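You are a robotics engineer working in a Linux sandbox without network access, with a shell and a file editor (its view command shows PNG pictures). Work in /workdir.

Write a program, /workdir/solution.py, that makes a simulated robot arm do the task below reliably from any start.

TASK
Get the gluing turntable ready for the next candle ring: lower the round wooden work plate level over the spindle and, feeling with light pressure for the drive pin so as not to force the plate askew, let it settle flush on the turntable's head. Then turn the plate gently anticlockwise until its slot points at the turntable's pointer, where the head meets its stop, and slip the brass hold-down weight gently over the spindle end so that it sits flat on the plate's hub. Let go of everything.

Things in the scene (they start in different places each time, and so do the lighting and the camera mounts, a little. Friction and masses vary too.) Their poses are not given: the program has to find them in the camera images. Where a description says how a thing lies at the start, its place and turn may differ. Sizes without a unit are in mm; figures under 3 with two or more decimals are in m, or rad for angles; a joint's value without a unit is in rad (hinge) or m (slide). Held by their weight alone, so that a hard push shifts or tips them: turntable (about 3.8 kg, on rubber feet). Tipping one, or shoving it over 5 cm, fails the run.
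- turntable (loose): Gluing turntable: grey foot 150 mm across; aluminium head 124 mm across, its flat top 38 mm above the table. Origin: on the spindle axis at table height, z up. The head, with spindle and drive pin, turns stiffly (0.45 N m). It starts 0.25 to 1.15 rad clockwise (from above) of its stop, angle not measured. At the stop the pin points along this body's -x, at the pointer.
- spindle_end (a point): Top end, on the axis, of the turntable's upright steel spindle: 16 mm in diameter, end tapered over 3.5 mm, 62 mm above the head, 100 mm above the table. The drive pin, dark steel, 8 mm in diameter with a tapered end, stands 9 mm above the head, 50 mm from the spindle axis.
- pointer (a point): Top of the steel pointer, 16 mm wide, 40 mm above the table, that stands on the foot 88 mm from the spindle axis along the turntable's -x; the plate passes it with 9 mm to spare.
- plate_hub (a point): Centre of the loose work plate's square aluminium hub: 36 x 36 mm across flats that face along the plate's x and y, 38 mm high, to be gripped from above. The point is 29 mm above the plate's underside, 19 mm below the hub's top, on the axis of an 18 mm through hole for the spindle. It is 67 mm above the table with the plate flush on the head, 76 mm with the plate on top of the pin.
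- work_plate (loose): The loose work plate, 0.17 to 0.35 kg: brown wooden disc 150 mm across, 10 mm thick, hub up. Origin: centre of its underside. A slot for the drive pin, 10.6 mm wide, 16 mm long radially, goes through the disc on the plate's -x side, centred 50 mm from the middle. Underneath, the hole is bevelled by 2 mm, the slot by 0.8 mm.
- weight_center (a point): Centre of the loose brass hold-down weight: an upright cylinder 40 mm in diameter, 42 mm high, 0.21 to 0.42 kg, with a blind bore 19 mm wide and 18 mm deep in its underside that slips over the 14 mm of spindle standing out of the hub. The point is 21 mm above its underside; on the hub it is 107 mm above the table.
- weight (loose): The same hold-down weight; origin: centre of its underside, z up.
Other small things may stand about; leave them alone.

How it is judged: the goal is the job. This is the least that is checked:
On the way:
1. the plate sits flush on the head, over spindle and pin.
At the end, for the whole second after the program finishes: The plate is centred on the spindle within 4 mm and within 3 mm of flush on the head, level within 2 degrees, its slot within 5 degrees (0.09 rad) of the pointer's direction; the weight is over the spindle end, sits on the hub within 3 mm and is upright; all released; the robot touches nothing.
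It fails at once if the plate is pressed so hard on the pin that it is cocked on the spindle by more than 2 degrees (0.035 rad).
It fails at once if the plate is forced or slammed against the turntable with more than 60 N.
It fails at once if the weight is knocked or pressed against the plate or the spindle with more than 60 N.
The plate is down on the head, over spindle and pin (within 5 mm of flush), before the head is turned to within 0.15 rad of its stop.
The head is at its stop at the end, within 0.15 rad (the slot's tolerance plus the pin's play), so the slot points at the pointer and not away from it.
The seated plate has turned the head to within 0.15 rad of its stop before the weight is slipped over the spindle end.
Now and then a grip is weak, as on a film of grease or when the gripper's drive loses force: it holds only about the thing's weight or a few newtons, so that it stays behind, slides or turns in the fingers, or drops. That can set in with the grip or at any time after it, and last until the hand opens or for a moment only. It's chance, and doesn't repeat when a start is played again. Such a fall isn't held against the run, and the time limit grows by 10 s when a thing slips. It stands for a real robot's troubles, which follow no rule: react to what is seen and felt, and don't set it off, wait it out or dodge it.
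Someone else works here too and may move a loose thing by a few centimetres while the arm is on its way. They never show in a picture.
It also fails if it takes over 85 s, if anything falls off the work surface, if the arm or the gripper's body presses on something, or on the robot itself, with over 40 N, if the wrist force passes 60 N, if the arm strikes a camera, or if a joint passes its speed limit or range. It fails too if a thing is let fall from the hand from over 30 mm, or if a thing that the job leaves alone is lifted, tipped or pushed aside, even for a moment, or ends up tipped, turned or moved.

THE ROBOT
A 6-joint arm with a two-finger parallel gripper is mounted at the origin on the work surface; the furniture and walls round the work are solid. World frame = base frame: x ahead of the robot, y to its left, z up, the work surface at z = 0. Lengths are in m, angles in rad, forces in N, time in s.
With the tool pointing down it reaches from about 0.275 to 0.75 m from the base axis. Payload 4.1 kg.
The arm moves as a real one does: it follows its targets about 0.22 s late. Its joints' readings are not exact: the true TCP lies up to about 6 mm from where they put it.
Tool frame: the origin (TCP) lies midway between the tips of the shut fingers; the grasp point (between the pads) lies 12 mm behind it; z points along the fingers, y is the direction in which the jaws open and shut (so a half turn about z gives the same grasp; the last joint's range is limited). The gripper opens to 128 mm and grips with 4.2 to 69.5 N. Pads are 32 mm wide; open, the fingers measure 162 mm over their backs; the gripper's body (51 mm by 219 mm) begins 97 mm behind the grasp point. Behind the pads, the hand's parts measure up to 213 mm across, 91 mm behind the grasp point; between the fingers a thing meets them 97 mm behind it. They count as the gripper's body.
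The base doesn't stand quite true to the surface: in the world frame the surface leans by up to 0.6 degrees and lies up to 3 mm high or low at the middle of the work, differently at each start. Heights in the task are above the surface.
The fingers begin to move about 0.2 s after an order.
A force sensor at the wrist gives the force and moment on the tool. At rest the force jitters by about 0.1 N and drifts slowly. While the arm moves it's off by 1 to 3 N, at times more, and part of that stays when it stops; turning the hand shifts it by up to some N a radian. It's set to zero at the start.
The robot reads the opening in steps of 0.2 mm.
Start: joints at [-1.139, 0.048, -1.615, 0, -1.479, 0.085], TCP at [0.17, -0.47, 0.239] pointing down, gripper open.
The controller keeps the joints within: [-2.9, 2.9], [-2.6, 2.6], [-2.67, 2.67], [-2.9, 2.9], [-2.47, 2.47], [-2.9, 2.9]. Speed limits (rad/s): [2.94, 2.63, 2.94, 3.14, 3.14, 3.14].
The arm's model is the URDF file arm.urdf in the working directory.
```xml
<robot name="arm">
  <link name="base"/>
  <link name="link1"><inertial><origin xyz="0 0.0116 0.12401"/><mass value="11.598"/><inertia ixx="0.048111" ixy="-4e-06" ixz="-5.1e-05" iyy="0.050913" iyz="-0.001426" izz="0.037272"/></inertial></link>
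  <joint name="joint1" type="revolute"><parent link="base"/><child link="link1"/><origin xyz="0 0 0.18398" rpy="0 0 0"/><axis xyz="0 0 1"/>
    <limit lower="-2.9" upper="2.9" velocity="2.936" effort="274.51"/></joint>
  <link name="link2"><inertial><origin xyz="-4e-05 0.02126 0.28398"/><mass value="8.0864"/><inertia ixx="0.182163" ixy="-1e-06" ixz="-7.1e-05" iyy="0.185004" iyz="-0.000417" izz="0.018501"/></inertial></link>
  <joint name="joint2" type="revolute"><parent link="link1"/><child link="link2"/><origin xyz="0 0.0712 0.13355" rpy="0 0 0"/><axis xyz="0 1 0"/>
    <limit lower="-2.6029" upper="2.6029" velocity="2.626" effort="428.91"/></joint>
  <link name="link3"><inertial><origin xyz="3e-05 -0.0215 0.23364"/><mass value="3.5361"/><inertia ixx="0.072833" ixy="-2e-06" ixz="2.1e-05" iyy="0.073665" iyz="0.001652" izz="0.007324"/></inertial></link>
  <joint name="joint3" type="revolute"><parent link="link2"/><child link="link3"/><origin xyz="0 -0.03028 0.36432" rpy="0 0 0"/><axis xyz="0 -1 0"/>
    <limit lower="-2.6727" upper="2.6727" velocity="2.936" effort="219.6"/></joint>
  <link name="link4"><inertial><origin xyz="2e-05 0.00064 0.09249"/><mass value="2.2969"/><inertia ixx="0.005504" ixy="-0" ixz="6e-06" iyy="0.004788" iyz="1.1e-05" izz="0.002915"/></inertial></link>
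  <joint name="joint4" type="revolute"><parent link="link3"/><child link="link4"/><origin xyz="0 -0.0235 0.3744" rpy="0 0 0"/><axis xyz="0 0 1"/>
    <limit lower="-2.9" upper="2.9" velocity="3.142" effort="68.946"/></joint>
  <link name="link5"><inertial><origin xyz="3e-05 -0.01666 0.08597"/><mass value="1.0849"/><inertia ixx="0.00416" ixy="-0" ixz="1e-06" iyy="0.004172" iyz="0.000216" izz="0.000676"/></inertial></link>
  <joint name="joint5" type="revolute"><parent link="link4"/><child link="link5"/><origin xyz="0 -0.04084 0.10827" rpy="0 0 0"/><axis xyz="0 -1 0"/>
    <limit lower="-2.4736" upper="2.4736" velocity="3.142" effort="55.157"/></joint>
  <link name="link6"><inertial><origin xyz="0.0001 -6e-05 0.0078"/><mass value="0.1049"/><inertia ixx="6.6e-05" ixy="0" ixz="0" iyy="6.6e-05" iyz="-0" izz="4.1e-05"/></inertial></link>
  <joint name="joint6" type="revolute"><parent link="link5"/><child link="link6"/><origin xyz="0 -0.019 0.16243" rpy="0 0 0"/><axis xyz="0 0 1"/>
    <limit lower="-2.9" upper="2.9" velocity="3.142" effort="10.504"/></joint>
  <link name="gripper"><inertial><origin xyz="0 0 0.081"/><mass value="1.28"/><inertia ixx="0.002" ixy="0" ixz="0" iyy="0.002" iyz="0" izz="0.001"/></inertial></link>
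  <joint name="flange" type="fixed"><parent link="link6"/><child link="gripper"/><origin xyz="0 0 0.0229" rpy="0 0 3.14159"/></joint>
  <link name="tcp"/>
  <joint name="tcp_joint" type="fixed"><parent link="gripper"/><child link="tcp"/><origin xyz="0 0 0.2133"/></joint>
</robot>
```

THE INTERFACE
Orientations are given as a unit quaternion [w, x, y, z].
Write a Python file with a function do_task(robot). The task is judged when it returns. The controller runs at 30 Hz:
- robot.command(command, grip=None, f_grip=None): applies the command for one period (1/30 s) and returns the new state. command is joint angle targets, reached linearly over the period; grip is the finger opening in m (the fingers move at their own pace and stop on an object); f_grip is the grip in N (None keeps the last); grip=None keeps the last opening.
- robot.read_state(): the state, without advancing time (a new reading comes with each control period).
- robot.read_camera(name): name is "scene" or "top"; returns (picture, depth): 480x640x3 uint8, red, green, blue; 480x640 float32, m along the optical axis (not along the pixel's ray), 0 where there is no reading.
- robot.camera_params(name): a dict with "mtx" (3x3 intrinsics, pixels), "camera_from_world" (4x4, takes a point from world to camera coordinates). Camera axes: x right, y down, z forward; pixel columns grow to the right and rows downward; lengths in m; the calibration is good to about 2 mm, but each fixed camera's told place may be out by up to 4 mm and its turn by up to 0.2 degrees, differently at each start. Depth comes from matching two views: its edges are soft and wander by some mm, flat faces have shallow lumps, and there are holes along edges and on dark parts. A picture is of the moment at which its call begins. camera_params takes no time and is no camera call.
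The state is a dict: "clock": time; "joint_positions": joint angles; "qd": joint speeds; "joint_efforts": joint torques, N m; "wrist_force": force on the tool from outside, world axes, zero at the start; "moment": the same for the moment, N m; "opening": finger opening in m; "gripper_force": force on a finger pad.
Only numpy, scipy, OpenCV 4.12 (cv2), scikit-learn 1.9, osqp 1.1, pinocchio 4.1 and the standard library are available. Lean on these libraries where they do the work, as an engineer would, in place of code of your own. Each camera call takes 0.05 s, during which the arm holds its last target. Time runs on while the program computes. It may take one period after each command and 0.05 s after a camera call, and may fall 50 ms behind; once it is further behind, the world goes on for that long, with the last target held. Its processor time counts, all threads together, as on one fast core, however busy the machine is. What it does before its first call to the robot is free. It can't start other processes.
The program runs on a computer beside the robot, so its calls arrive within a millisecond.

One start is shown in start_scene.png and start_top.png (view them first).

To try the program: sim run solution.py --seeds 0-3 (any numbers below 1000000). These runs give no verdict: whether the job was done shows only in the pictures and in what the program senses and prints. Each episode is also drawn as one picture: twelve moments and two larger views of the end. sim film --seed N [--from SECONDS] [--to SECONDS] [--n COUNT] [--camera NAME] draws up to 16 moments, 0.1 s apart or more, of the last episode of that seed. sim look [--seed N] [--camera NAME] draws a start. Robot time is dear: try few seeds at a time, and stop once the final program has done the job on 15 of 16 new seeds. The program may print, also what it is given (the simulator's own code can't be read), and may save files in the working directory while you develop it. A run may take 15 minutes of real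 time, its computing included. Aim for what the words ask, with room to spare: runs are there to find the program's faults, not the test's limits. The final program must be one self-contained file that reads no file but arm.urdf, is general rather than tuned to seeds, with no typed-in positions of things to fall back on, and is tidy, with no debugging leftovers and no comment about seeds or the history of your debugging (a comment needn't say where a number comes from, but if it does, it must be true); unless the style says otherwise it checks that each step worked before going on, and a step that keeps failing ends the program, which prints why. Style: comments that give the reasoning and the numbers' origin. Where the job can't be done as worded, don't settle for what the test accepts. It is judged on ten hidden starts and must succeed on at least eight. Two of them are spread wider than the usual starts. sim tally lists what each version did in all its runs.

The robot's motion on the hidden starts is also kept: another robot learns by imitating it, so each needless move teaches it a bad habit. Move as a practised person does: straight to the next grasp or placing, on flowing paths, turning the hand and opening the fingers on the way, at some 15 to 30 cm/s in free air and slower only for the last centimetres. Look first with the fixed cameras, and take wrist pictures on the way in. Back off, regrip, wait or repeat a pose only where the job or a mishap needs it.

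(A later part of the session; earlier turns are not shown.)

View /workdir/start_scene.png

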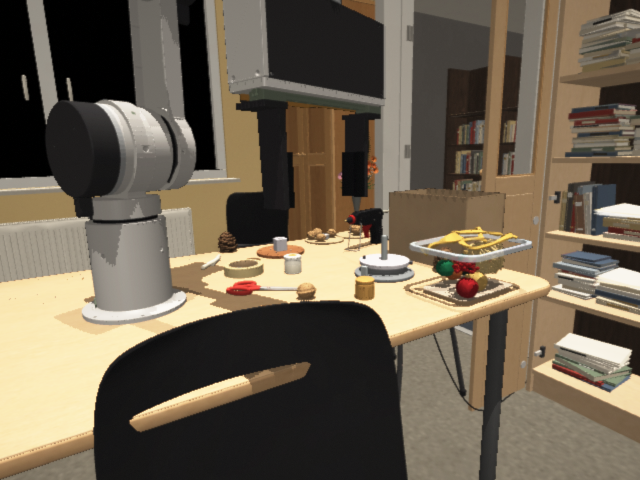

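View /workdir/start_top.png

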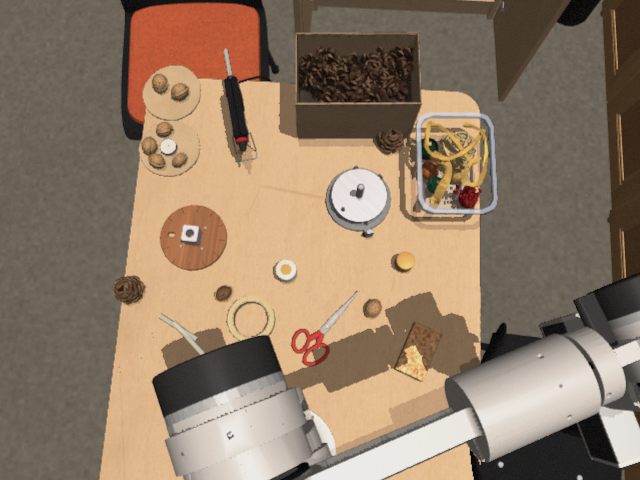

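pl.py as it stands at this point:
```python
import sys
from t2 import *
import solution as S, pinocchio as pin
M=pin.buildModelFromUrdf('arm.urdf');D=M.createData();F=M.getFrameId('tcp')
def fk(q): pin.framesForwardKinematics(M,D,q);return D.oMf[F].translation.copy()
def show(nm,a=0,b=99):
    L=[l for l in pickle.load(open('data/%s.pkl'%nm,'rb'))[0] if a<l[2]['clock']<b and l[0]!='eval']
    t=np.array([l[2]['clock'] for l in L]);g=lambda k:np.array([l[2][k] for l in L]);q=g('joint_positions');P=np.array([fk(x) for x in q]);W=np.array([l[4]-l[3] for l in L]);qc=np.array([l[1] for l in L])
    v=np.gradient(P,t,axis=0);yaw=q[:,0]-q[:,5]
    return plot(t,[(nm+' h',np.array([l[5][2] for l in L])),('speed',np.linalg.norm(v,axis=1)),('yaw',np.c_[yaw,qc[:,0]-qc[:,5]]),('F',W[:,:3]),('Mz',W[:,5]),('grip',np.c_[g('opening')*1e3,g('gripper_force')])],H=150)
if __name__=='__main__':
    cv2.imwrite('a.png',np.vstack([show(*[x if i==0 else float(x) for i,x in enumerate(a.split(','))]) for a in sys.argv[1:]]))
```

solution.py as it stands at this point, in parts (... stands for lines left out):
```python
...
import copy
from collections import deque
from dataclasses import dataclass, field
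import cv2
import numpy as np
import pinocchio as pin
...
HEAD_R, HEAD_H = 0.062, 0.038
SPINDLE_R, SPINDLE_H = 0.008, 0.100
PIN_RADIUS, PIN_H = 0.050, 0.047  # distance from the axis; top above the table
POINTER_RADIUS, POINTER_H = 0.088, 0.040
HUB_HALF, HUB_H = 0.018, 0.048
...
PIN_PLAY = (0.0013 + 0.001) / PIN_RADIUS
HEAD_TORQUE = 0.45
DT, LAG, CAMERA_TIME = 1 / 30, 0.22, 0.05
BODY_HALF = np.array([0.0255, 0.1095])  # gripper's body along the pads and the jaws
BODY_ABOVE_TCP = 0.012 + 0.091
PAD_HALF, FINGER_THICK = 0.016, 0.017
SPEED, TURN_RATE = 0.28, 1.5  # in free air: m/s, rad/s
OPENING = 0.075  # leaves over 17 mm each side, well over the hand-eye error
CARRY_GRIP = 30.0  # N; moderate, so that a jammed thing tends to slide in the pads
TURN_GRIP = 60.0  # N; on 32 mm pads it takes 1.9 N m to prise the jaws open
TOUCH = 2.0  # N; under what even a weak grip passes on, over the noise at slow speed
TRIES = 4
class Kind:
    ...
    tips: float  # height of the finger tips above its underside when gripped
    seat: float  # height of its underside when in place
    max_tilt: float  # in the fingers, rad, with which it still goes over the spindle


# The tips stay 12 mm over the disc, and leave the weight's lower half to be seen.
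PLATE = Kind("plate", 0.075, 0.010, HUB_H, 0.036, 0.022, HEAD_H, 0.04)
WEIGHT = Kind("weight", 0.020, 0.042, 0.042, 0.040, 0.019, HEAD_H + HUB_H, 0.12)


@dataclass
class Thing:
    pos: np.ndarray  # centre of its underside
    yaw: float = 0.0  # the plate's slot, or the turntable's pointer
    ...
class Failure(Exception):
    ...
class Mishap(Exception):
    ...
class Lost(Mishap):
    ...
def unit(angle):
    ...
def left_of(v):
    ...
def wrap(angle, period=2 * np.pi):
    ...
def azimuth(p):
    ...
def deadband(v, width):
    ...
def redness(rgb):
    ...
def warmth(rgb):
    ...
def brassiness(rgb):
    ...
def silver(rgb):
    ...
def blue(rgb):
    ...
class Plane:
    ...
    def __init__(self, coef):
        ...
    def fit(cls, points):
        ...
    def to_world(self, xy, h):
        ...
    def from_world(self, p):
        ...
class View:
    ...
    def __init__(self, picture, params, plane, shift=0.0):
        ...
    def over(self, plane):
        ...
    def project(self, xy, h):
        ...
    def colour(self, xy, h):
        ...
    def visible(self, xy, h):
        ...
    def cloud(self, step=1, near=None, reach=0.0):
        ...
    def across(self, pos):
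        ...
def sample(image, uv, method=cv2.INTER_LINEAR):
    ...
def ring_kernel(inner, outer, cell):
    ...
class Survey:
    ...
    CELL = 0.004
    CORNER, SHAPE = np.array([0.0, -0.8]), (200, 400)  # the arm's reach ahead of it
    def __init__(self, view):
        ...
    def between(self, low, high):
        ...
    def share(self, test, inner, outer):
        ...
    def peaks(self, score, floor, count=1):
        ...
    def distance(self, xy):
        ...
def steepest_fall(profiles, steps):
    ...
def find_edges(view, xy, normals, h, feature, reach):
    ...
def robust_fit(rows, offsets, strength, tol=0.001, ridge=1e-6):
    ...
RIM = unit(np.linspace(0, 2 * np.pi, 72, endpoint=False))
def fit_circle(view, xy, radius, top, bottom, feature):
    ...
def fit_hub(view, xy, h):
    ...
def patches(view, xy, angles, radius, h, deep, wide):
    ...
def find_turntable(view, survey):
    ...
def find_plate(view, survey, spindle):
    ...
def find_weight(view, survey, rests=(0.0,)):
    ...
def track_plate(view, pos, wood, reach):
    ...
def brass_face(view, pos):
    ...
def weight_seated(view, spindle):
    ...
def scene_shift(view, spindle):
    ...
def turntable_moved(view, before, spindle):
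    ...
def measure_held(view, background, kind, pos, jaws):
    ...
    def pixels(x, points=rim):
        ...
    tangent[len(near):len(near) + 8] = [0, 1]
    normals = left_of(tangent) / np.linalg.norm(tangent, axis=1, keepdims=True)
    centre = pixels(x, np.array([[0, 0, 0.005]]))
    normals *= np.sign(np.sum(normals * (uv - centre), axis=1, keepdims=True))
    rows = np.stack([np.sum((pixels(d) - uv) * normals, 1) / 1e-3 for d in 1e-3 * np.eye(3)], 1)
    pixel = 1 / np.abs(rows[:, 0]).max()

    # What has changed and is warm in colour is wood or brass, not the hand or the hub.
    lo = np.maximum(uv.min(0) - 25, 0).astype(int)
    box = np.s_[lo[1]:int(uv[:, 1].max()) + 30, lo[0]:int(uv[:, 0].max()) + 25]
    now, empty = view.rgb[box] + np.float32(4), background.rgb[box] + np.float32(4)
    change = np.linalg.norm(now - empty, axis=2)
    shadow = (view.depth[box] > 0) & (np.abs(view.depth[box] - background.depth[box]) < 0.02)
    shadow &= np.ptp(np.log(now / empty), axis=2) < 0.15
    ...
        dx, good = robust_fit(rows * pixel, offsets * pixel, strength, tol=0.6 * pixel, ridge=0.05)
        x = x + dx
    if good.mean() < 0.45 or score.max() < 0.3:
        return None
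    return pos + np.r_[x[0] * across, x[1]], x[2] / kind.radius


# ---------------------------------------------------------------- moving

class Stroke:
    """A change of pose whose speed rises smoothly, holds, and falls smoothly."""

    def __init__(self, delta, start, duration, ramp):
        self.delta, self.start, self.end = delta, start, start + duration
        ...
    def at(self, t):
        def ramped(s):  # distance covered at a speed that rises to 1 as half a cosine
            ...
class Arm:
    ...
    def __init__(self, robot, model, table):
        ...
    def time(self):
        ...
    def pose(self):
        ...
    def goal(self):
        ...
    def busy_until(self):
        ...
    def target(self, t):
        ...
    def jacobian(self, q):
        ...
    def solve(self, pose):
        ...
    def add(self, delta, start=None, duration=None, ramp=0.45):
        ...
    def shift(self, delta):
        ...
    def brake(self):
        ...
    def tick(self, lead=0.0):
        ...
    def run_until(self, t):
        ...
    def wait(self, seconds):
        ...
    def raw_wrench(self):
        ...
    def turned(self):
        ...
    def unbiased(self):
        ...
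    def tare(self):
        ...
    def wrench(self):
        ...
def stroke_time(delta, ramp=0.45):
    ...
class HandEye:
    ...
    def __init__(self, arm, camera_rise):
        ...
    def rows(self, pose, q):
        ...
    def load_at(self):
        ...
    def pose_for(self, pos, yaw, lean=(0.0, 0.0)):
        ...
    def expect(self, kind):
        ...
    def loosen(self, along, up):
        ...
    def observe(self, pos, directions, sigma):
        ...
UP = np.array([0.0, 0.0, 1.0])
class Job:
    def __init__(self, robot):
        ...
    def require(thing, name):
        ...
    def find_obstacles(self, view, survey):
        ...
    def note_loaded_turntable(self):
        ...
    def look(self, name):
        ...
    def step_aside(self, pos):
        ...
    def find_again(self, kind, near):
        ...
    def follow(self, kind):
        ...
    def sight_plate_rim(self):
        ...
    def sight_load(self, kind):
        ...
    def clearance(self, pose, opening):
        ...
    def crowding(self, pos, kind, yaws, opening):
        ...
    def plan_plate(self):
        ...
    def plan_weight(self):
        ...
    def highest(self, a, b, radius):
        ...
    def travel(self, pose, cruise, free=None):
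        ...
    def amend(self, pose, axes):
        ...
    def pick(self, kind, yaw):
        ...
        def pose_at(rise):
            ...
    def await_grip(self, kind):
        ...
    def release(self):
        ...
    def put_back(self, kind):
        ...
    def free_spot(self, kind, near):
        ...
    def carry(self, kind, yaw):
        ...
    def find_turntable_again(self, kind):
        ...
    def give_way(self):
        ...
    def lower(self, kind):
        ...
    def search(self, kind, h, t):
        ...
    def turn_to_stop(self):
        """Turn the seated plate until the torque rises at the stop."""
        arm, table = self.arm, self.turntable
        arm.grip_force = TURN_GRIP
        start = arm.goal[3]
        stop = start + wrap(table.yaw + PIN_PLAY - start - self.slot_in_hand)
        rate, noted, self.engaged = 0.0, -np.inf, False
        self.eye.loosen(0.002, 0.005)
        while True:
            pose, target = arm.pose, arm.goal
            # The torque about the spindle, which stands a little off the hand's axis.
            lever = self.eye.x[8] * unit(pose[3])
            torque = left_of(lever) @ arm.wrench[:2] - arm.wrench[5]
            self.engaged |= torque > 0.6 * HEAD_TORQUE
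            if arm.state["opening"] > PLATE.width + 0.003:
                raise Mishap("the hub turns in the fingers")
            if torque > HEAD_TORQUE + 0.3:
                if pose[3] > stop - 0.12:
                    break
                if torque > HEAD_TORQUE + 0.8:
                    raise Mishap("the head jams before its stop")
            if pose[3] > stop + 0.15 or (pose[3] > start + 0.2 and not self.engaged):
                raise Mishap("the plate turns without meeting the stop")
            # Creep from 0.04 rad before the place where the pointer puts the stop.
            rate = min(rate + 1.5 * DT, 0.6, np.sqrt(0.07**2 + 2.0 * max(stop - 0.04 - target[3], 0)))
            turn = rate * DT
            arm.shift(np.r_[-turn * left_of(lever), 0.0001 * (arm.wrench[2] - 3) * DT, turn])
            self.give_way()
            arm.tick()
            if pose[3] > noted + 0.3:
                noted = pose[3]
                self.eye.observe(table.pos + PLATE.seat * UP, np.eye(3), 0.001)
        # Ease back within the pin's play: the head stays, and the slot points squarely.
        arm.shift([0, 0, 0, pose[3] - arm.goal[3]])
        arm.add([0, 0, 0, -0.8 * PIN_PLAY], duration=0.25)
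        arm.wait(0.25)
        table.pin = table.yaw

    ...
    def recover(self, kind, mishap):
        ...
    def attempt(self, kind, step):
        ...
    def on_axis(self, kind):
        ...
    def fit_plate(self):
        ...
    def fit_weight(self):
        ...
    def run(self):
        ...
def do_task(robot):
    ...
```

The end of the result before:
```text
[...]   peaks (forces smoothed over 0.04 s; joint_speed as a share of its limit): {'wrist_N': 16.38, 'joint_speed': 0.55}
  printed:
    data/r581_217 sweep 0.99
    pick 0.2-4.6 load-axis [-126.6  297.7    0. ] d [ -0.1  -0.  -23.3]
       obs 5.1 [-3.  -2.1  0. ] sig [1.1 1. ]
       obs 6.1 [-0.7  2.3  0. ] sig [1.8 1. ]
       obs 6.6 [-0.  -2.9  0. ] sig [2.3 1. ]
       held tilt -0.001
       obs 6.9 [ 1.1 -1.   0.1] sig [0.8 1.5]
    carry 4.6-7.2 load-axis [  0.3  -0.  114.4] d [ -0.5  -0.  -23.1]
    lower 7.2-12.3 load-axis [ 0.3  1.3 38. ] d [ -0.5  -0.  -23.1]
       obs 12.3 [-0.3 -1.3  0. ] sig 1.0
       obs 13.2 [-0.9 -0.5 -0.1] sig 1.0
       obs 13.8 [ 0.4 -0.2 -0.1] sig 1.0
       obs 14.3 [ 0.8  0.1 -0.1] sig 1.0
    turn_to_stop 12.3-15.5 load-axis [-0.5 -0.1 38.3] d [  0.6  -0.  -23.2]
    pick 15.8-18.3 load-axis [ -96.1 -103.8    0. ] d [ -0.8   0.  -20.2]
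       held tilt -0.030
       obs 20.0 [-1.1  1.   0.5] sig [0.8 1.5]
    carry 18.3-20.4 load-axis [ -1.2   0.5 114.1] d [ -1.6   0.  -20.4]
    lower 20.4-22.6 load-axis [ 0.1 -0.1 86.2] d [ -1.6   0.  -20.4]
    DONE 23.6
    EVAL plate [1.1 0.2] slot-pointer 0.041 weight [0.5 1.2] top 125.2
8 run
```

```bash
cd /workdir; python pl.py r520_157,11.5,16.5 r581_217,11.8,16.5; cat > t11.py <<'E'
from pl import *
T=[]
for n in sys.argv[1:]:
    L,P,c,sh=pickle.load(open('data/%s.pkl'%n,'rb'));F=pickle.load(open('data/%s.frs'%n,'rb'));pl=S.Plane(c)
    bg=S.View(F[1][3:],P['scene'],pl,sh['scene'])
    for k,f in enumerate([f for f in F if f[0]=='scene' and f[1]=='carry']):
        v=S.View(f[3:],P['scene'],pl,sh['scene']);l=min(L,key=lambda l:abs(l[2]['clock']-f[2]['clock']));q=f[2]['joint_positions'];kind=S.PLATE if f[2]['opening']<.038 else S.WEIGHT
        jaws=S.left_of(S.unit(q[0]-q[5]));r=S.measure_held(v,bg,kind,l[5],jaws);print(n,kind.name,r and((r[0]-l[5])*1e3,round(r[1],3)),'jaws.across',round(abs(jaws@v.across(l[5])),2))
        u=v.project(l[5][:2],l[5][2])[0].astype(int);s=np.s_[u[1]-22:u[1]+16,u[0]-42:u[0]+42]
        a=cv2.resize(v.rgb[s][...,::-1],None,fx=7,fy=7,interpolation=2);b=cv2.resize(np.clip(np.abs(v.rgb[s]-bg.rgb[s].astype(int))*4,0,255).astype(np.uint8)[...,::-1],None,fx=7,fy=7,interpolation=2)
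        if r:
            R=pin.exp3(np.r_[jaws,0]*r[1])
            for h in(0,kind.thick):
                p=np.c_[kind.radius*S.RIM,np.full(72,h)]@R.T+r[0];uv=(v.project(p[:,:2],p[:,2])[0]-[u[0]-42,u[1]-22]+.5)*7-.5
                for x in uv: cv2.circle(a,tuple(x.round().astype(int).tolist()),1,(0,255,0),-1)
        T.append(np.vstack([a,b]))
while len(T)%3:T.append(T[0]*0)
cv2.imwrite('b.png',np.vstack([np.hstack(T[i:i+3]) for i in range(0,len(T),3)]))
E
python t11.py r558_180 r602_131 r540_249 r512_199
```

View /workdir/a.png

View /workdir/b.png

```text
r558_180 plate (array([ 3.06, -2.59, -1.51]), np.float64(0.027)) jaws.across 0.26
r558_180 weight (array([ 0.49, -0.42, -4.39]), np.float64(0.029)) jaws.across 0.0
r602_131 plate (array([ 0.62, -0.56, -1.44]), np.float64(0.026)) jaws.across 0.92
r602_131 weight (array([-2.15,  1.92,  2.4 ]), np.float64(-0.024)) jaws.across 0.0
r540_249 plate (array([-0.79,  0.56, -1.84]), np.float64(-0.015)) jaws.across 0.87
r540_249 weight (array([-3.9 ,  2.78,  4.88]), np.float64(0.306)) jaws.across 0.0
r512_199 plate (array([-0.37,  0.31, -2.36]), np.float64(-0.016)) jaws.across 0.94
r512_199 weight (array([-0.9 ,  0.76,  0.34]), np.float64(0.004)) jaws.across 0.0
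```

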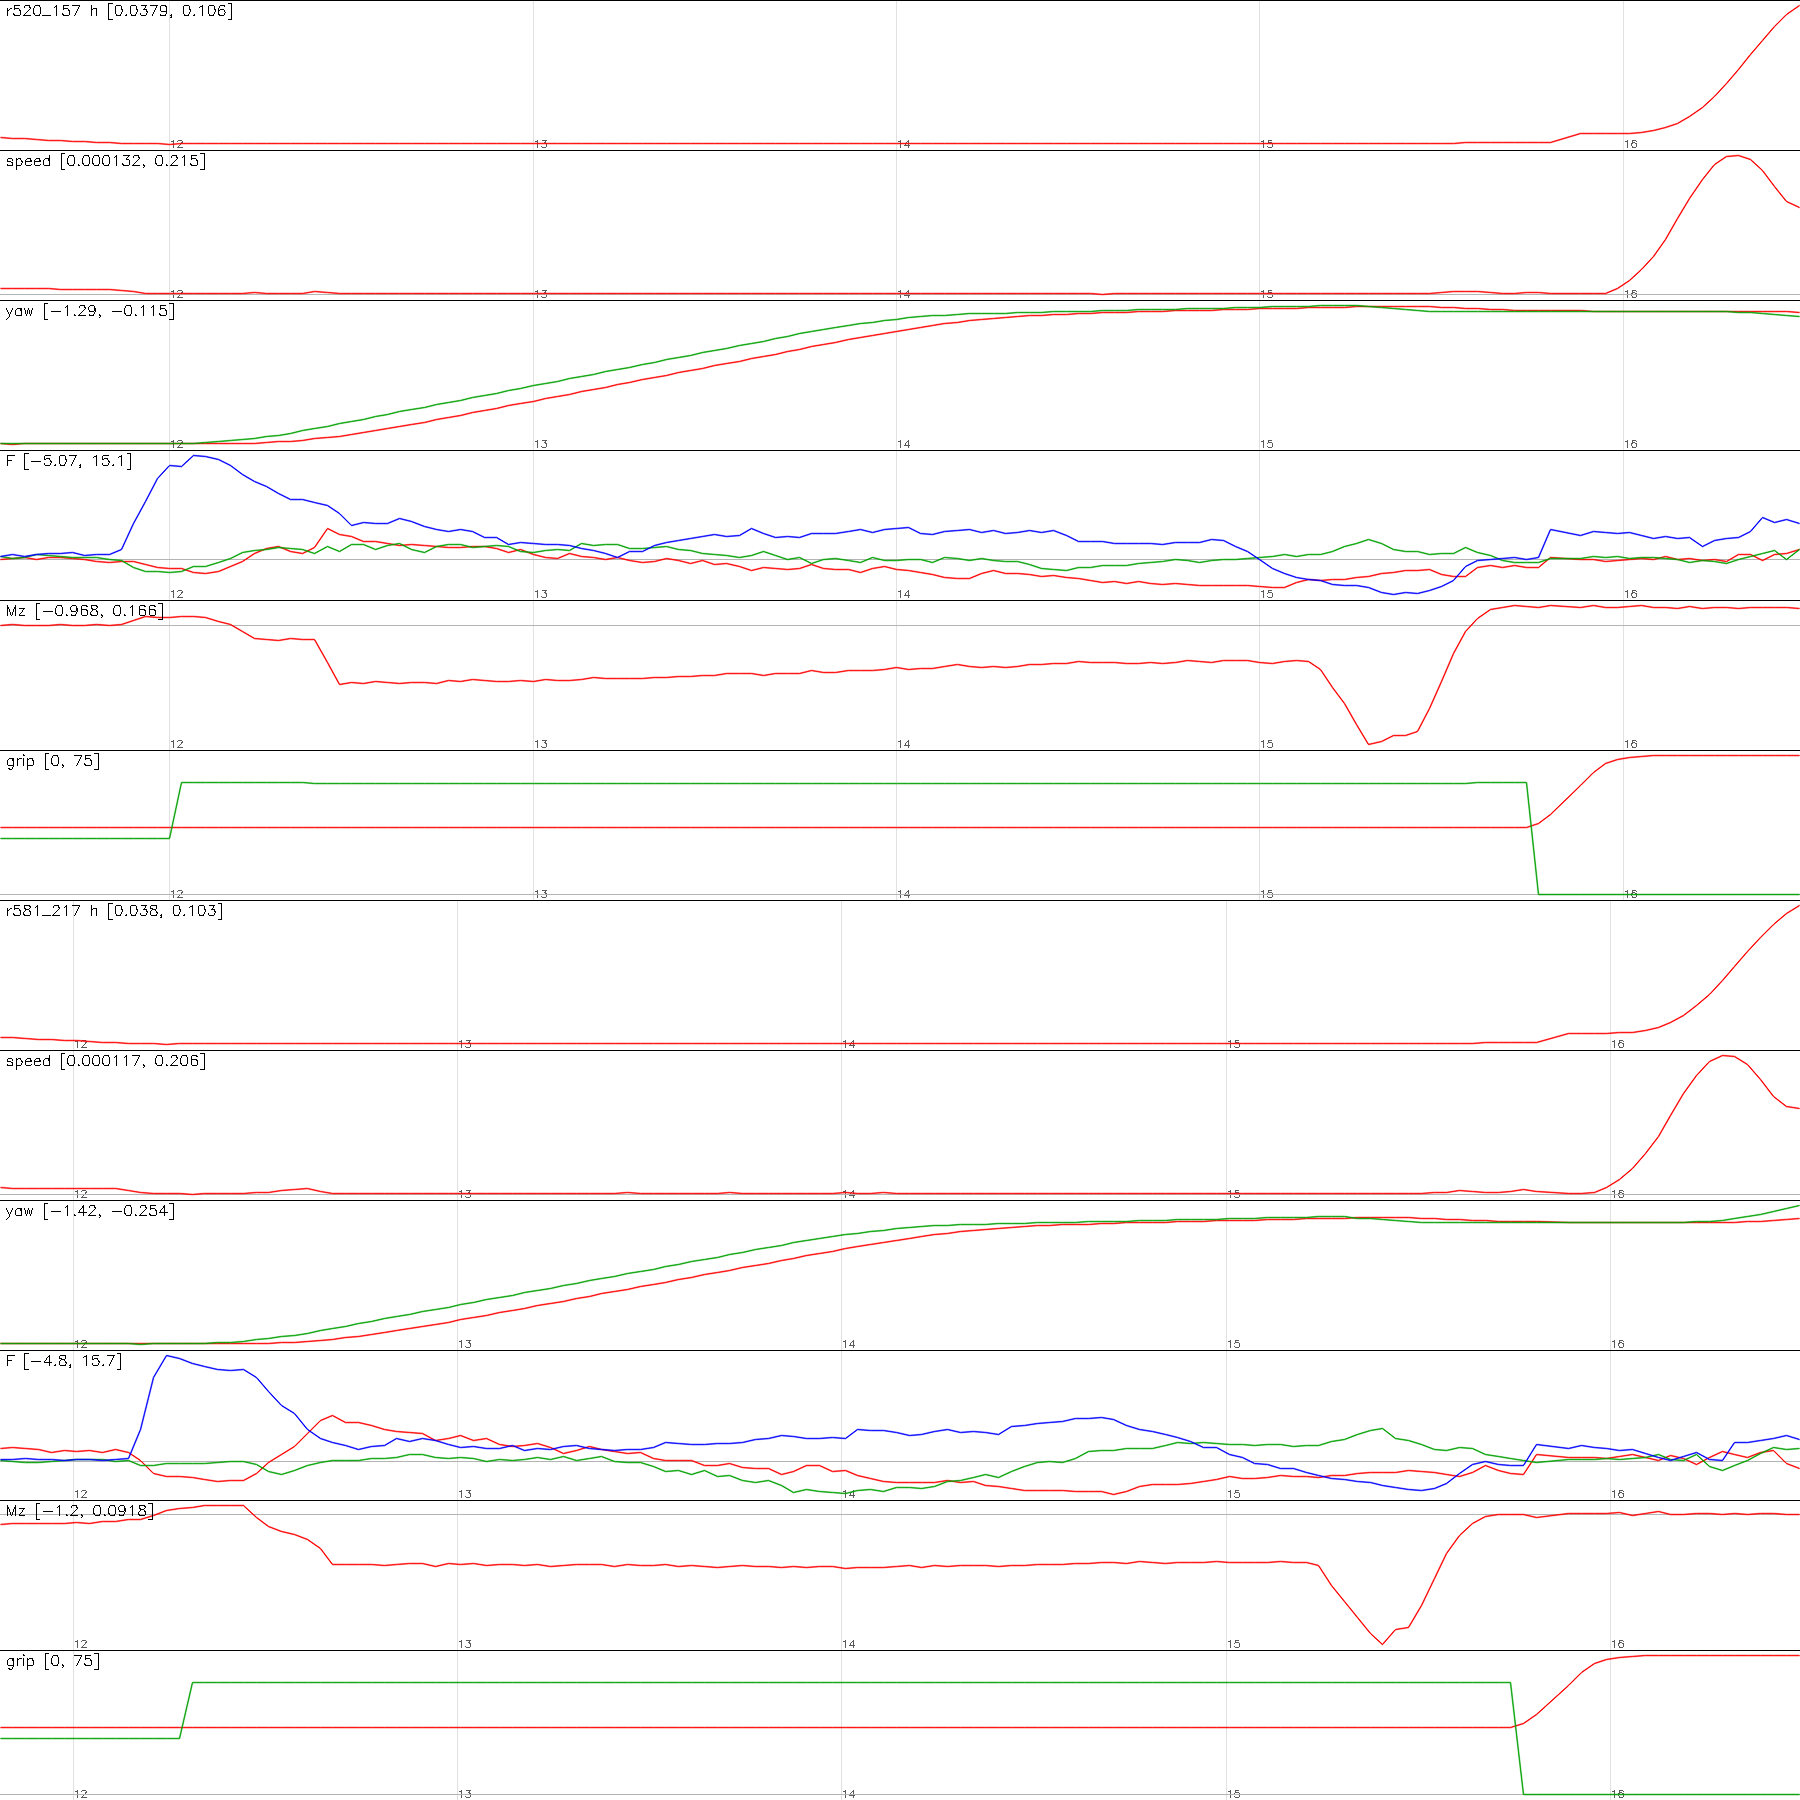

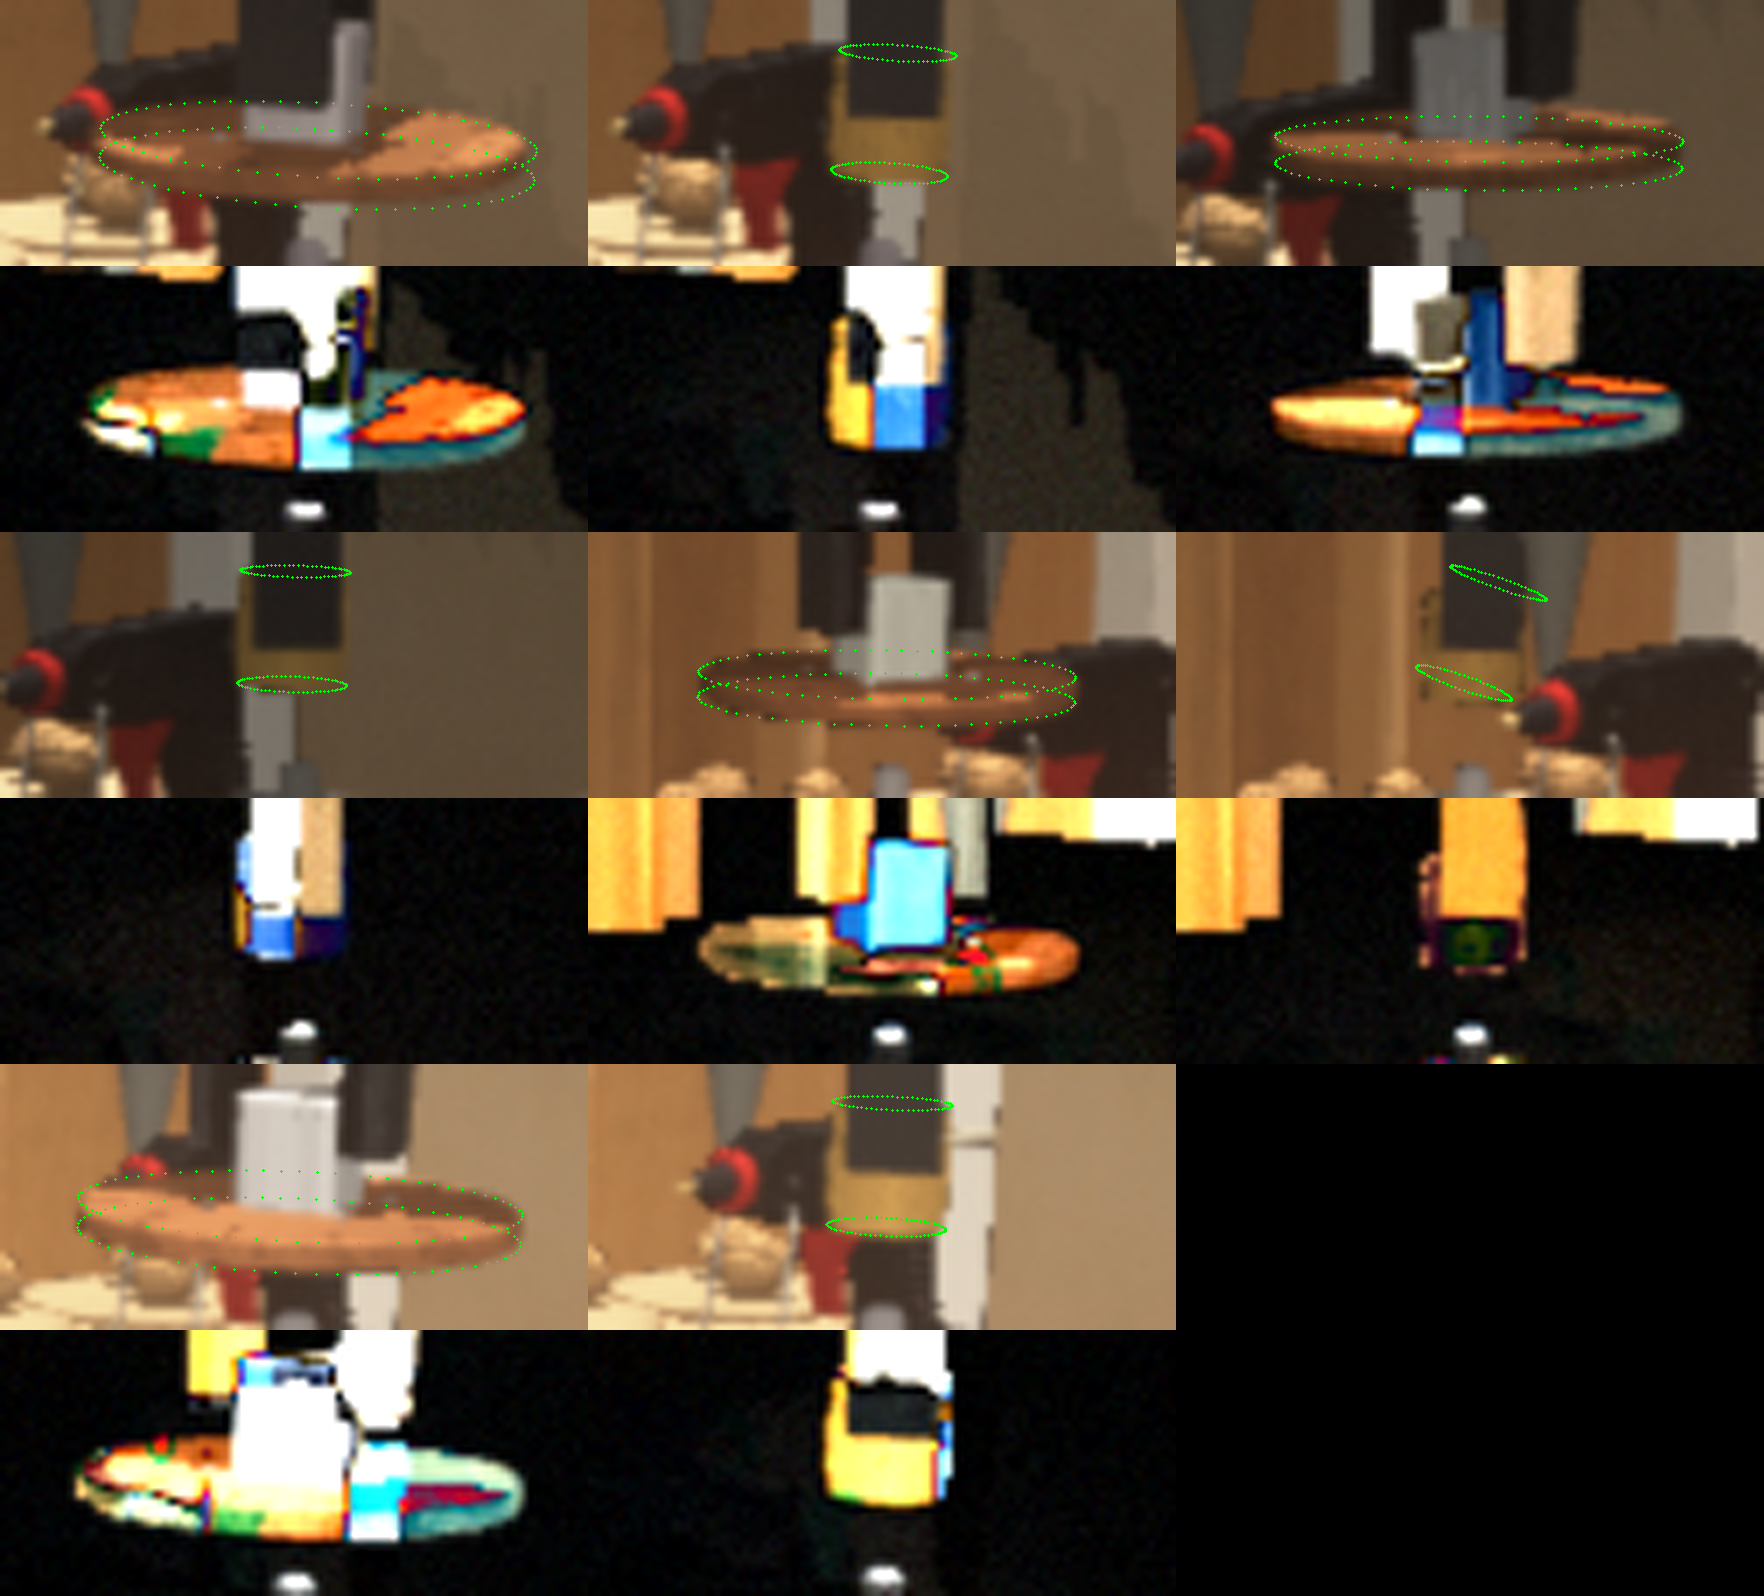

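```bash
cd /workdir; cat > e3.py <<'E'
exec(open('ed.py').read())
between("    # What has changed and is warm","# ---------------------------------------------------------------- moving",'''    # What has changed, other than by shadow, and is warm in colour is wood or brass.
    lo = np.maximum(uv.min(0) - 25, 0).astype(int)
    box = np.s_[lo[1]:int(uv[:, 1].max()) + 30, lo[0]:int(uv[:, 0].max()) + 25]
    now, empty = view.rgb[box] + np.float32(4), background.rgb[box] + np.float32(4)
    ratio = cv2.GaussianBlur(np.log(now / empty), (0, 0), 0.7)
    same_depth = (view.depth[box] > 0) & (np.abs(view.depth[box] - background.depth[box]) < 0.02)
    change = np.ptp(ratio, axis=2) + 0.5 * np.abs(ratio.mean(2)) * ~same_depth
    mask = np.clip((change - 0.04) / 0.06, 0, 1) * (warmth(now) > 0.4)
    mask = cv2.GaussianBlur(mask.astype(np.float32), (0, 0), 0.6)

    # Search widely, for it may have slid down or swung in the fingers; but most likely not.
    tries = np.mgrid[-0.02:0.0201:0.002, -0.03:0.0151:0.002, -0.3:0.301:0.05].reshape(3, -1).T
    unlikely = np.abs(tries) @ [3, 3, 0.5]
    tries[:, 2] *= kind.radius
    moves = np.stack([pixels(d) - uv for d in 1e-3 * np.eye(3)], -1) / 1e-3
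    outlines = (uv - lo + np.einsum("pak,tk->tpa", moves, tries)).astype(np.float32)
    score = (sample(mask, outlines - 1.2 * normals) - sample(mask, outlines + 1.6 * normals)).mean(1)
    x = tries[np.argmax(score - unlikely)]

    # On each short line across the outline, sum up how much of it the thing covers.
    steps = np.linspace(-1.5, 2.25, 16)
    for _ in range(4):
        lines = (pixels(x) - lo)[:, None] + steps[:, None] * normals[:, None]
        seen, behind = sample(now, lines), sample(empty, lines)
        # The line's outer end must show the background, at most dimmed by the arm's shadow.
        behind *= np.clip(seen[:, -1].sum(1) / behind[:, -1].sum(1), 0.5, 1.1)[:, None, None]
        clear = np.linalg.norm(seen[:, -1] - behind[:, -1], axis=1) < 14
        contrast = seen[:, :1] - behind
        power = np.sum(contrast**2, axis=2) + 1.0
        cover = np.clip(np.sum((seen - behind) * contrast, axis=2) / power, 0, 1)
        offsets = steps[0] + np.trapezoid(cover, steps, axis=1)
        strength = np.minimum(np.sqrt(power.min(1)), 25) * clear * (warmth(seen[:, 0]) > 0.35)
        dx, good = robust_fit(rows * pixel, offsets * pixel, strength, tol=0.6 * pixel, ridge=0.2)
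        x = x + dx
    if good.mean() < 0.45 or score.max() < 0.3:
        return None
    return pos + np.r_[x[0] * across, x[1]], x[2] / kind.radius


''')
rep('''        # Ease back within the pin's play: the head stays, and the slot points squarely.
''','''        # Ease back through the fingers' wind-up (about 0.02 rad) and the pin's play:
        # the head stays at its stop, and the slot points squarely at the pointer.
''')
rep('''        arm.add([0, 0, 0, -0.8 * PIN_PLAY], duration=0.25)
        arm.wait(0.25)''','''        arm.add([0, 0, 0, -0.02 - PIN_PLAY], duration=0.25)
        arm.wait(0.3)''')
rep("HEAD_H + HUB_H, 0.12)","HEAD_H + HUB_H, 0.16)")
open('solution.py','w').write(s)
E
python e3.py; cat > t12.py <<'E'
from pl import *
rng=np.random.default_rng(0)
for fn in sorted(glob.glob('data/r*.frs')):
    n=fn[5:-4];L,P,c,sh=pickle.load(open('data/%s.pkl'%n,'rb'));F=pickle.load(open(fn,'rb'));pl=S.Plane(c)
    bg=S.View(F[1][3:],P['scene'],pl,sh['scene'])
    for k,f in enumerate([f for f in F if f[0]=='scene' and f[1]=='carry']):
        v=S.View(f[3:],P['scene'],pl,sh['scene']);l=min(L,key=lambda l:abs(l[2]['clock']-f[2]['clock']));q=f[2]['joint_positions'];kind=S.PLATE if f[2]['opening']<.038 else S.WEIGHT
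        jaws=S.left_of(S.unit(q[0]-q[5]));ac=v.across(l[5]);o=[]
        for i in range(16):
            d=np.r_[ac*rng.uniform(-.006,.006),rng.uniform(-.003,.003 if i<10 else .018)]
            r=S.measure_held(v,bg,kind,l[5]+d,jaws)
            if r:o.append([(r[0]-l[5])[:2]@ac*1e3,(r[0]-l[5])[2]*1e3,r[1]*100])
        o=np.array(o);print(n,kind.name[0],len(o),*([np.median(o,0),np.ptp(o,axis=0)] if len(o) else []),round(abs(jaws@ac),1))
E
python t12.py
```

```text
r512_199 p 16 [ 0.37 -2.4  -1.44] [0.15 0.09 0.15] 0.9
r512_199 w 16 [1.33 0.12 0.59] [0.03 0.02 0.19] 0.0
r520_157 p 16 [-0.26 -0.71 -0.23] [0.05 0.02 0.02] 0.6
r520_157 w 16 [ 1.1  -1.67 -0.13] [0.05 0.02 0.16] 0.0
r538_281 p 16 [ 0.64  0.44 -0.17] [0.08 0.03 0.02] 0.4
r538_281 w 16 [ 1.17 -2.01  2.22] [0.04 0.01 0.1 ] 0.0
r540_249 p 16 [ 0.67 -1.51 -0.54] [0.04 0.04 0.11] 0.9
r540_249 w 16 [  2.92   1.48 -14.93] [0.11 0.04 0.54] 0.0
r554_152 p 16 [ 0.78 -0.81 -0.78] [0.1  0.13 0.06] 0.3
r554_152 w 16 [ 1.66 -0.33  0.82] [0.1  0.01 0.41] 0.0
r558_180 p 16 [-0.16 -0.65  0.24] [0.05 0.04 0.05] 0.3
r558_180 w 16 [-0.04 -4.24  0.8 ] [0.16 0.04 0.5 ] 0.0
r577_138 p 16 [-0.9  -1.87  2.18] [0.03 0.03 0.07] 1.0
r577_138 w 16 [-0.93 -1.25  1.07] [0.02 0.02 0.15] 0.0
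r581_217 p 16 [-1.9   0.19 -0.15] [0.04 0.01 0.02] 0.6
r581_217 w 16 [ 1.61  0.35 -2.78] [0.04 0.04 0.16] 0.0
r585_168 p 16 [-0.92 -0.22 -0.12] [0.03 0.03 0.02] 0.2
r585_168 w 16 [0.18 0.62 0.71] [0.03 0.01 0.08] 0.0
r586_272 p 16 [ 0.01 -0.58 -0.87] [0.16 0.06 0.03] 0.3
r586_272 w 16 [ 2.08 -0.74  0.82] [0.04 0.01 0.09] 0.0
r592_248 p 16 [ 0.14 -4.43 -0.31] [0.03 0.03 0.04] 0.3
r592_248 w 16 [ 1.58 -2.78  1.2 ] [0.05 0.01 0.14] 0.0
r602_131 p 16 [-0.46  0.82 -1.1 ] [0.05 0.04 0.07] 0.9
r602_131 w 16 [ 3.17  2.46 -1.26] [0.11 0.03 0.37] 0.0
```

```bash
cd /workdir; cat > inject.txt <<'E'
j=s.job;m=s.mem
if 'mode' not in m:
    m['mode']={577:'pin',585:'spindle',592:'weakturn',586:'dropplate',558:'dropweight',520:'ttmoved'}.get(int(j.turntable.pos[0]*1e3));print('MODE',m['mode'])
    if m['mode']=='pin': j.turntable.pin-=.0
mode=m['mode']
if mode=='pin' and s.phase=='carry' and 'x' not in m: m['x']=1;j.arm.add([0,0,0,.17],duration=1)
if mode=='spindle' and s.phase=='lower' and s.kind not in m: m[s.kind]=1;j.arm.add([.005,-.005,0],duration=.3)
if mode=='weakturn' and s.phase=='turn_to_stop' and m.setdefault('t',s.t0)==s.t0 and t>s.t0+.9: f_grip=4.2
if mode=='dropplate' and s.phase=='carry' and m.setdefault('t',t)+.95<t<m['t']+1.2: grip=.045
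if mode=='dropweight' and s.phase=='carry' and s.kind=='weight' and m.setdefault('t',t)+.8<t<m['t']+1.05: grip=.05
if mode=='ttmoved' and s.phase=='carry' and s.kind not in m:
    m[s.kind]=1;m['f']=S.turntable_moved
    def once(*a,S=S,m=m): S.turntable_moved=m['f'];return True
    S.turntable_moved=once
E
sim run dev.py --seeds 0-5 | grep -v -e drawn -e ' obs '
```

```text
seed 0: ran (27.53 s, 0.13 s of it while the program computed)
  peaks (forces smoothed over 0.04 s; joint_speed as a share of its limit): {'wrist_N': 14.44, 'joint_speed': 0.61}
  printed:
    data/r577_138 sweep 0.41
    MODE pin
    pick 0.2-4.4 load-axis [-51.4 224.7   0. ] d [ -0.8   0.  -23.3]
       held tilt 0.023
    carry 4.4-7.8 load-axis [  0.7   0.3 117.8] d [ -6.    0.1 -24.5]
    lower 7.8-12.7 load-axis [ 0.3  0.  38.7] d [ -6.    0.1 -24.5]
    turn_to_stop 12.7-15.2 load-axis [ 0.4 -0.2 38.2] d [ -5.2   0.1 -25.2]
    pick 15.5-18.4 load-axis [-194.6 -139.3    0. ] d [ -0.9  -0.  -20.2]
       held tilt 0.017
    carry 18.4-20.8 load-axis [ -0.4  -0.5 113.9] d [ -0.2   0.  -19.9]
    lower 20.8-23.1 load-axis [ 0.3 -0.1 85.4] d [ -0.2   0.  -19.9]
    DONE 24.1
    EVAL plate [0.1 0.3] slot-pointer 0.004 weight [ 0.4 -0.4] top 125.6
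seed 1: ran (36.97 s, 0.17 s of it while the program computed)
  peaks (forces smoothed over 0.04 s; joint_speed as a share of its limit): {'wrist_N': 17.14, 'joint_speed': 0.27}
  printed:
    data/r585_168 sweep 0.86
    MODE spindle
    pick 0.2-4.4 load-axis [-130.1  207.4    0. ] d [ -0.9   0.  -23.2]
       held tilt 0.001
    carry 4.4-6.8 load-axis [ -0.1   0.7 116.1] d [ -3.2  -0.  -23.7]
    lower 6.8-18.0 load-axis [ 0.9 -0.6 38.2] d [ -3.2  -0.  -23.7]
    turn_to_stop 18.0-21.3 load-axis [-0.   0.2 38.1] d [ -5.4  -0.  -25.1]
    pick 21.6-24.7 load-axis [-203.7 -193.6    0. ] d [ -0.8  -0.  -20.1]
       held tilt 0.001
    carry 24.7-27.2 load-axis [ -0.4  -0.5 115.1] d [ -0.7  -0.  -20.1]
    lower 27.2-32.5 load-axis [ 2.  -1.1 85.3] d [ -0.7  -0.  -20.1]
    DONE 33.5
    EVAL plate [0.3 1.1] slot-pointer 0.016 weight [ 1.9 -1.9] top 128.4
seed 2: ran (56.12 s, 0.2 s of it while the program computed)
  peaks (forces smoothed over 0.04 s; joint_speed as a share of its limit): {'wrist_N': 12.26, 'joint_speed': 0.27}; upsets: ['work_plate was moved 19 mm at 3.0 s']
  printed:
    data/r592_248 sweep 0.59
    MODE weakturn
    pick 0.2-5.2 load-axis [-89.5 247.7   0. ] d [ -0.5  -0.  -23.2]
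       held tilt -0.001
    carry 5.2-7.7 load-axis [ -0.1   1.  116.6] d [ -3.    0.  -23.7]
    lower 7.7-12.6 load-axis [ 0.1  0.  38.5] d [ -3.    0.  -23.7]
    turn_to_stop 12.6-13.8 load-axis [ 0.5  0.4 38.2] d [ -3.7   0.  -24.4]
    13.8 s: the hub turns in the fingers; trying again
    find_again 14.1-16.7 load-axis [-268.1  276.4  147.5] d [ -3.7   0.  -24.4]
    pick 16.7-19.8 load-axis [ 0.3  0.5 38. ] d [ -0.6  -0.  -23.2]
    lower 20.7-21.8 load-axis [-0.2  0.4 38. ] d [ -0.6  -0.  -23.2]
    turn_to_stop 21.8-22.8 load-axis [ 0.2  0.8 38.2] d [ -0.4  -0.  -23.2]
    22.8 s: the plate turns without meeting the stop; trying again
    find_again 23.1-25.7 load-axis [-265.2  275.4  148.7] d [ -0.4  -0.  -23.2]
    pick 25.7-28.8 load-axis [ 0.2  0.6 47. ] d [ -0.7  -0.  -23.1]
    lower 29.9-43.2 load-axis [-0.8  0.  47. ] d [ -0.7  -0.  -23.1]
    turn_to_stop 43.2-44.0 load-axis [ 0.   0.6 38.5] d [  0.1   0.  -31.8]
    pick 44.3-47.0 load-axis [ -70.3 -189.8    0. ] d [ -0.7  -0.  -20.2]
       held tilt 0.009
    carry 47.0-49.3 load-axis [ -1.3  -0.1 113.8] d [ -1.8  -0.  -20.7]
    lower 49.3-51.6 load-axis [ 0.1 -0.1 85.4] d [ -1.8  -0.  -20.7]
    DONE 52.6
    EVAL plate [-0.5  0.7] slot-pointer -0.130 weight [ 2.1 -0.7] top 127.5
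seed 3: ran (36.0 s, 0.22 s of it while the program computed)
  peaks (forces smoothed over 0.04 s; joint_speed as a share of its limit): {'wrist_N': 14.0, 'joint_speed': 0.28}; upsets: ['work_plate was moved 25 mm at 2.6 s']
  printed:
    data/r586_272 sweep 1.06
    MODE dropplate
    pick 0.2-5.3 load-axis [-108.3  399.7    0. ] d [ -0.   -0.  -23.2]
    carry 5.3-6.9 load-axis [-58.2 215.  128.6] d [  0.4  -0.  -23.2]
    6.9 s: the plate slipped out of the fingers; trying again
    find_again 7.3-9.3 load-axis [-237.1 -129.3  144.7] d [  0.4  -0.  -23.2]
    pick 9.3-12.5 load-axis [-68.9 273.    0. ] d [ -0.2  -0.  -23.3]
       held tilt -0.007
    carry 12.5-15.1 load-axis [ -0.2   0.6 116.2] d [ -0.   0. -23.]
    lower 15.1-20.2 load-axis [-0.   0.6 37.4] d [ -0.   0. -23.]
    turn_to_stop 20.2-23.7 load-axis [-0.4  0.  38.4] d [ -4.3  -0.  -23.3]
    pick 24.0-26.9 load-axis [-205.2 -101.5    0. ] d [ -0.8  -0.  -20.1]
       held tilt -0.002
    carry 26.9-29.2 load-axis [ -1.6   0.6 114.1] d [ -2.4  -0.  -20.8]
    lower 29.2-31.5 load-axis [ 0.1 -0.1 85.7] d [ -2.4  -0.  -20.8]
    DONE 32.5
    EVAL plate [0.4 1. ] slot-pointer 0.018 weight [ 1.1 -0.8] top 126.7
seed 4: ran (30.52 s, 0.16 s of it while the program computed)
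  peaks (forces smoothed over 0.04 s; joint_speed as a share of its limit): {'wrist_N': 14.62, 'joint_speed': 0.35}
  printed:
    data/r558_180 sweep 0.59
    MODE dropweight
    pick 0.2-4.5 load-axis [-47.  298.2   0. ] d [ -0.7  -0.  -23.3]
       held tilt 0.004
    carry 4.5-7.1 load-axis [ -0.1   0.9 116. ] d [  1.4  -0.  -23.3]
    lower 7.1-12.1 load-axis [ 0.1 -0.  38.2] d [  1.4  -0.  -23.3]
    turn_to_stop 12.1-14.8 load-axis [ 0.1  1.  38. ] d [ -0.4  -0.  -24.5]
    pick 15.1-18.0 load-axis [ -93.2 -220.6    0. ] d [ -0.7   0.  -20.2]
    carry 18.0-19.4 load-axis [-34.4 -85.7 130.3] d [ -0.7   0.  -20.2]
    19.4 s: the weight slipped out of the fingers; trying again
    find_again 19.8-21.7 load-axis [-162.4  253.6  148.4] d [ -0.7   0.  -20.2]
    pick 21.7-25.8 load-axis [-133.5 -156.9    1.5] d [  0.   0. -19.]
    25.8 s: the fingers did not close on the weight; trying again
    find_again 26.8-29.1 load-axis [-144.2  169.2  149.2] d [  0.   0. -19.]
    FAILURE the weight is not to be seen lying as it can be gripped
seed 5: ran (38.55 s, 0.13 s of it while the program computed)
  peaks (forces smoothed over 0.04 s; joint_speed as a share of its limit): {'wrist_N': 14.41, 'joint_speed': 0.4}
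  printed:
    data/r520_157 sweep 1.10
    MODE ttmoved
    pick 0.2-4.4 load-axis [  0.3 277.4   0. ] d [  0.5  -0.  -23.3]
       held tilt -0.002
       held tilt -0.003
    carry 4.4-10.9 load-axis [ -0.2   0.7 116.3] d [ -0.6   0.  -22.9]
    lower 10.9-16.0 load-axis [ 0.  -0.  37.9] d [ -0.6   0.  -22.9]
    turn_to_stop 16.0-19.5 load-axis [-0.5  0.  38.5] d [ -0.8  -0.  -23.1]
    pick 19.8-22.5 load-axis [ -69.4 -189.9    0. ] d [ -0.8   0.  -20.2]
    carry 22.5-23.0 load-axis [ -73.2 -187.7   18.1] d [ -0.8   0.  -20.2]
    23.0 s: the weight slipped out of the fingers; trying again
    pick 24.0-25.6 load-axis [ -69.3 -189.8    0. ] d [ -0.7   0.  -20.2]
       held tilt -0.016
       held tilt -0.011
    carry 25.6-32.0 load-axis [ -0.9   0.7 113.6] d [ -2.6   0.  -21.2]
    lower 32.0-34.2 load-axis [ 0.1 -0.2 86. ] d [ -2.6   0.  -21.2]
    DONE 35.2
    EVAL plate [-0.   0.1] slot-pointer 0.017 weight [ 1.2 -0. ] top 129.0
6 run
```

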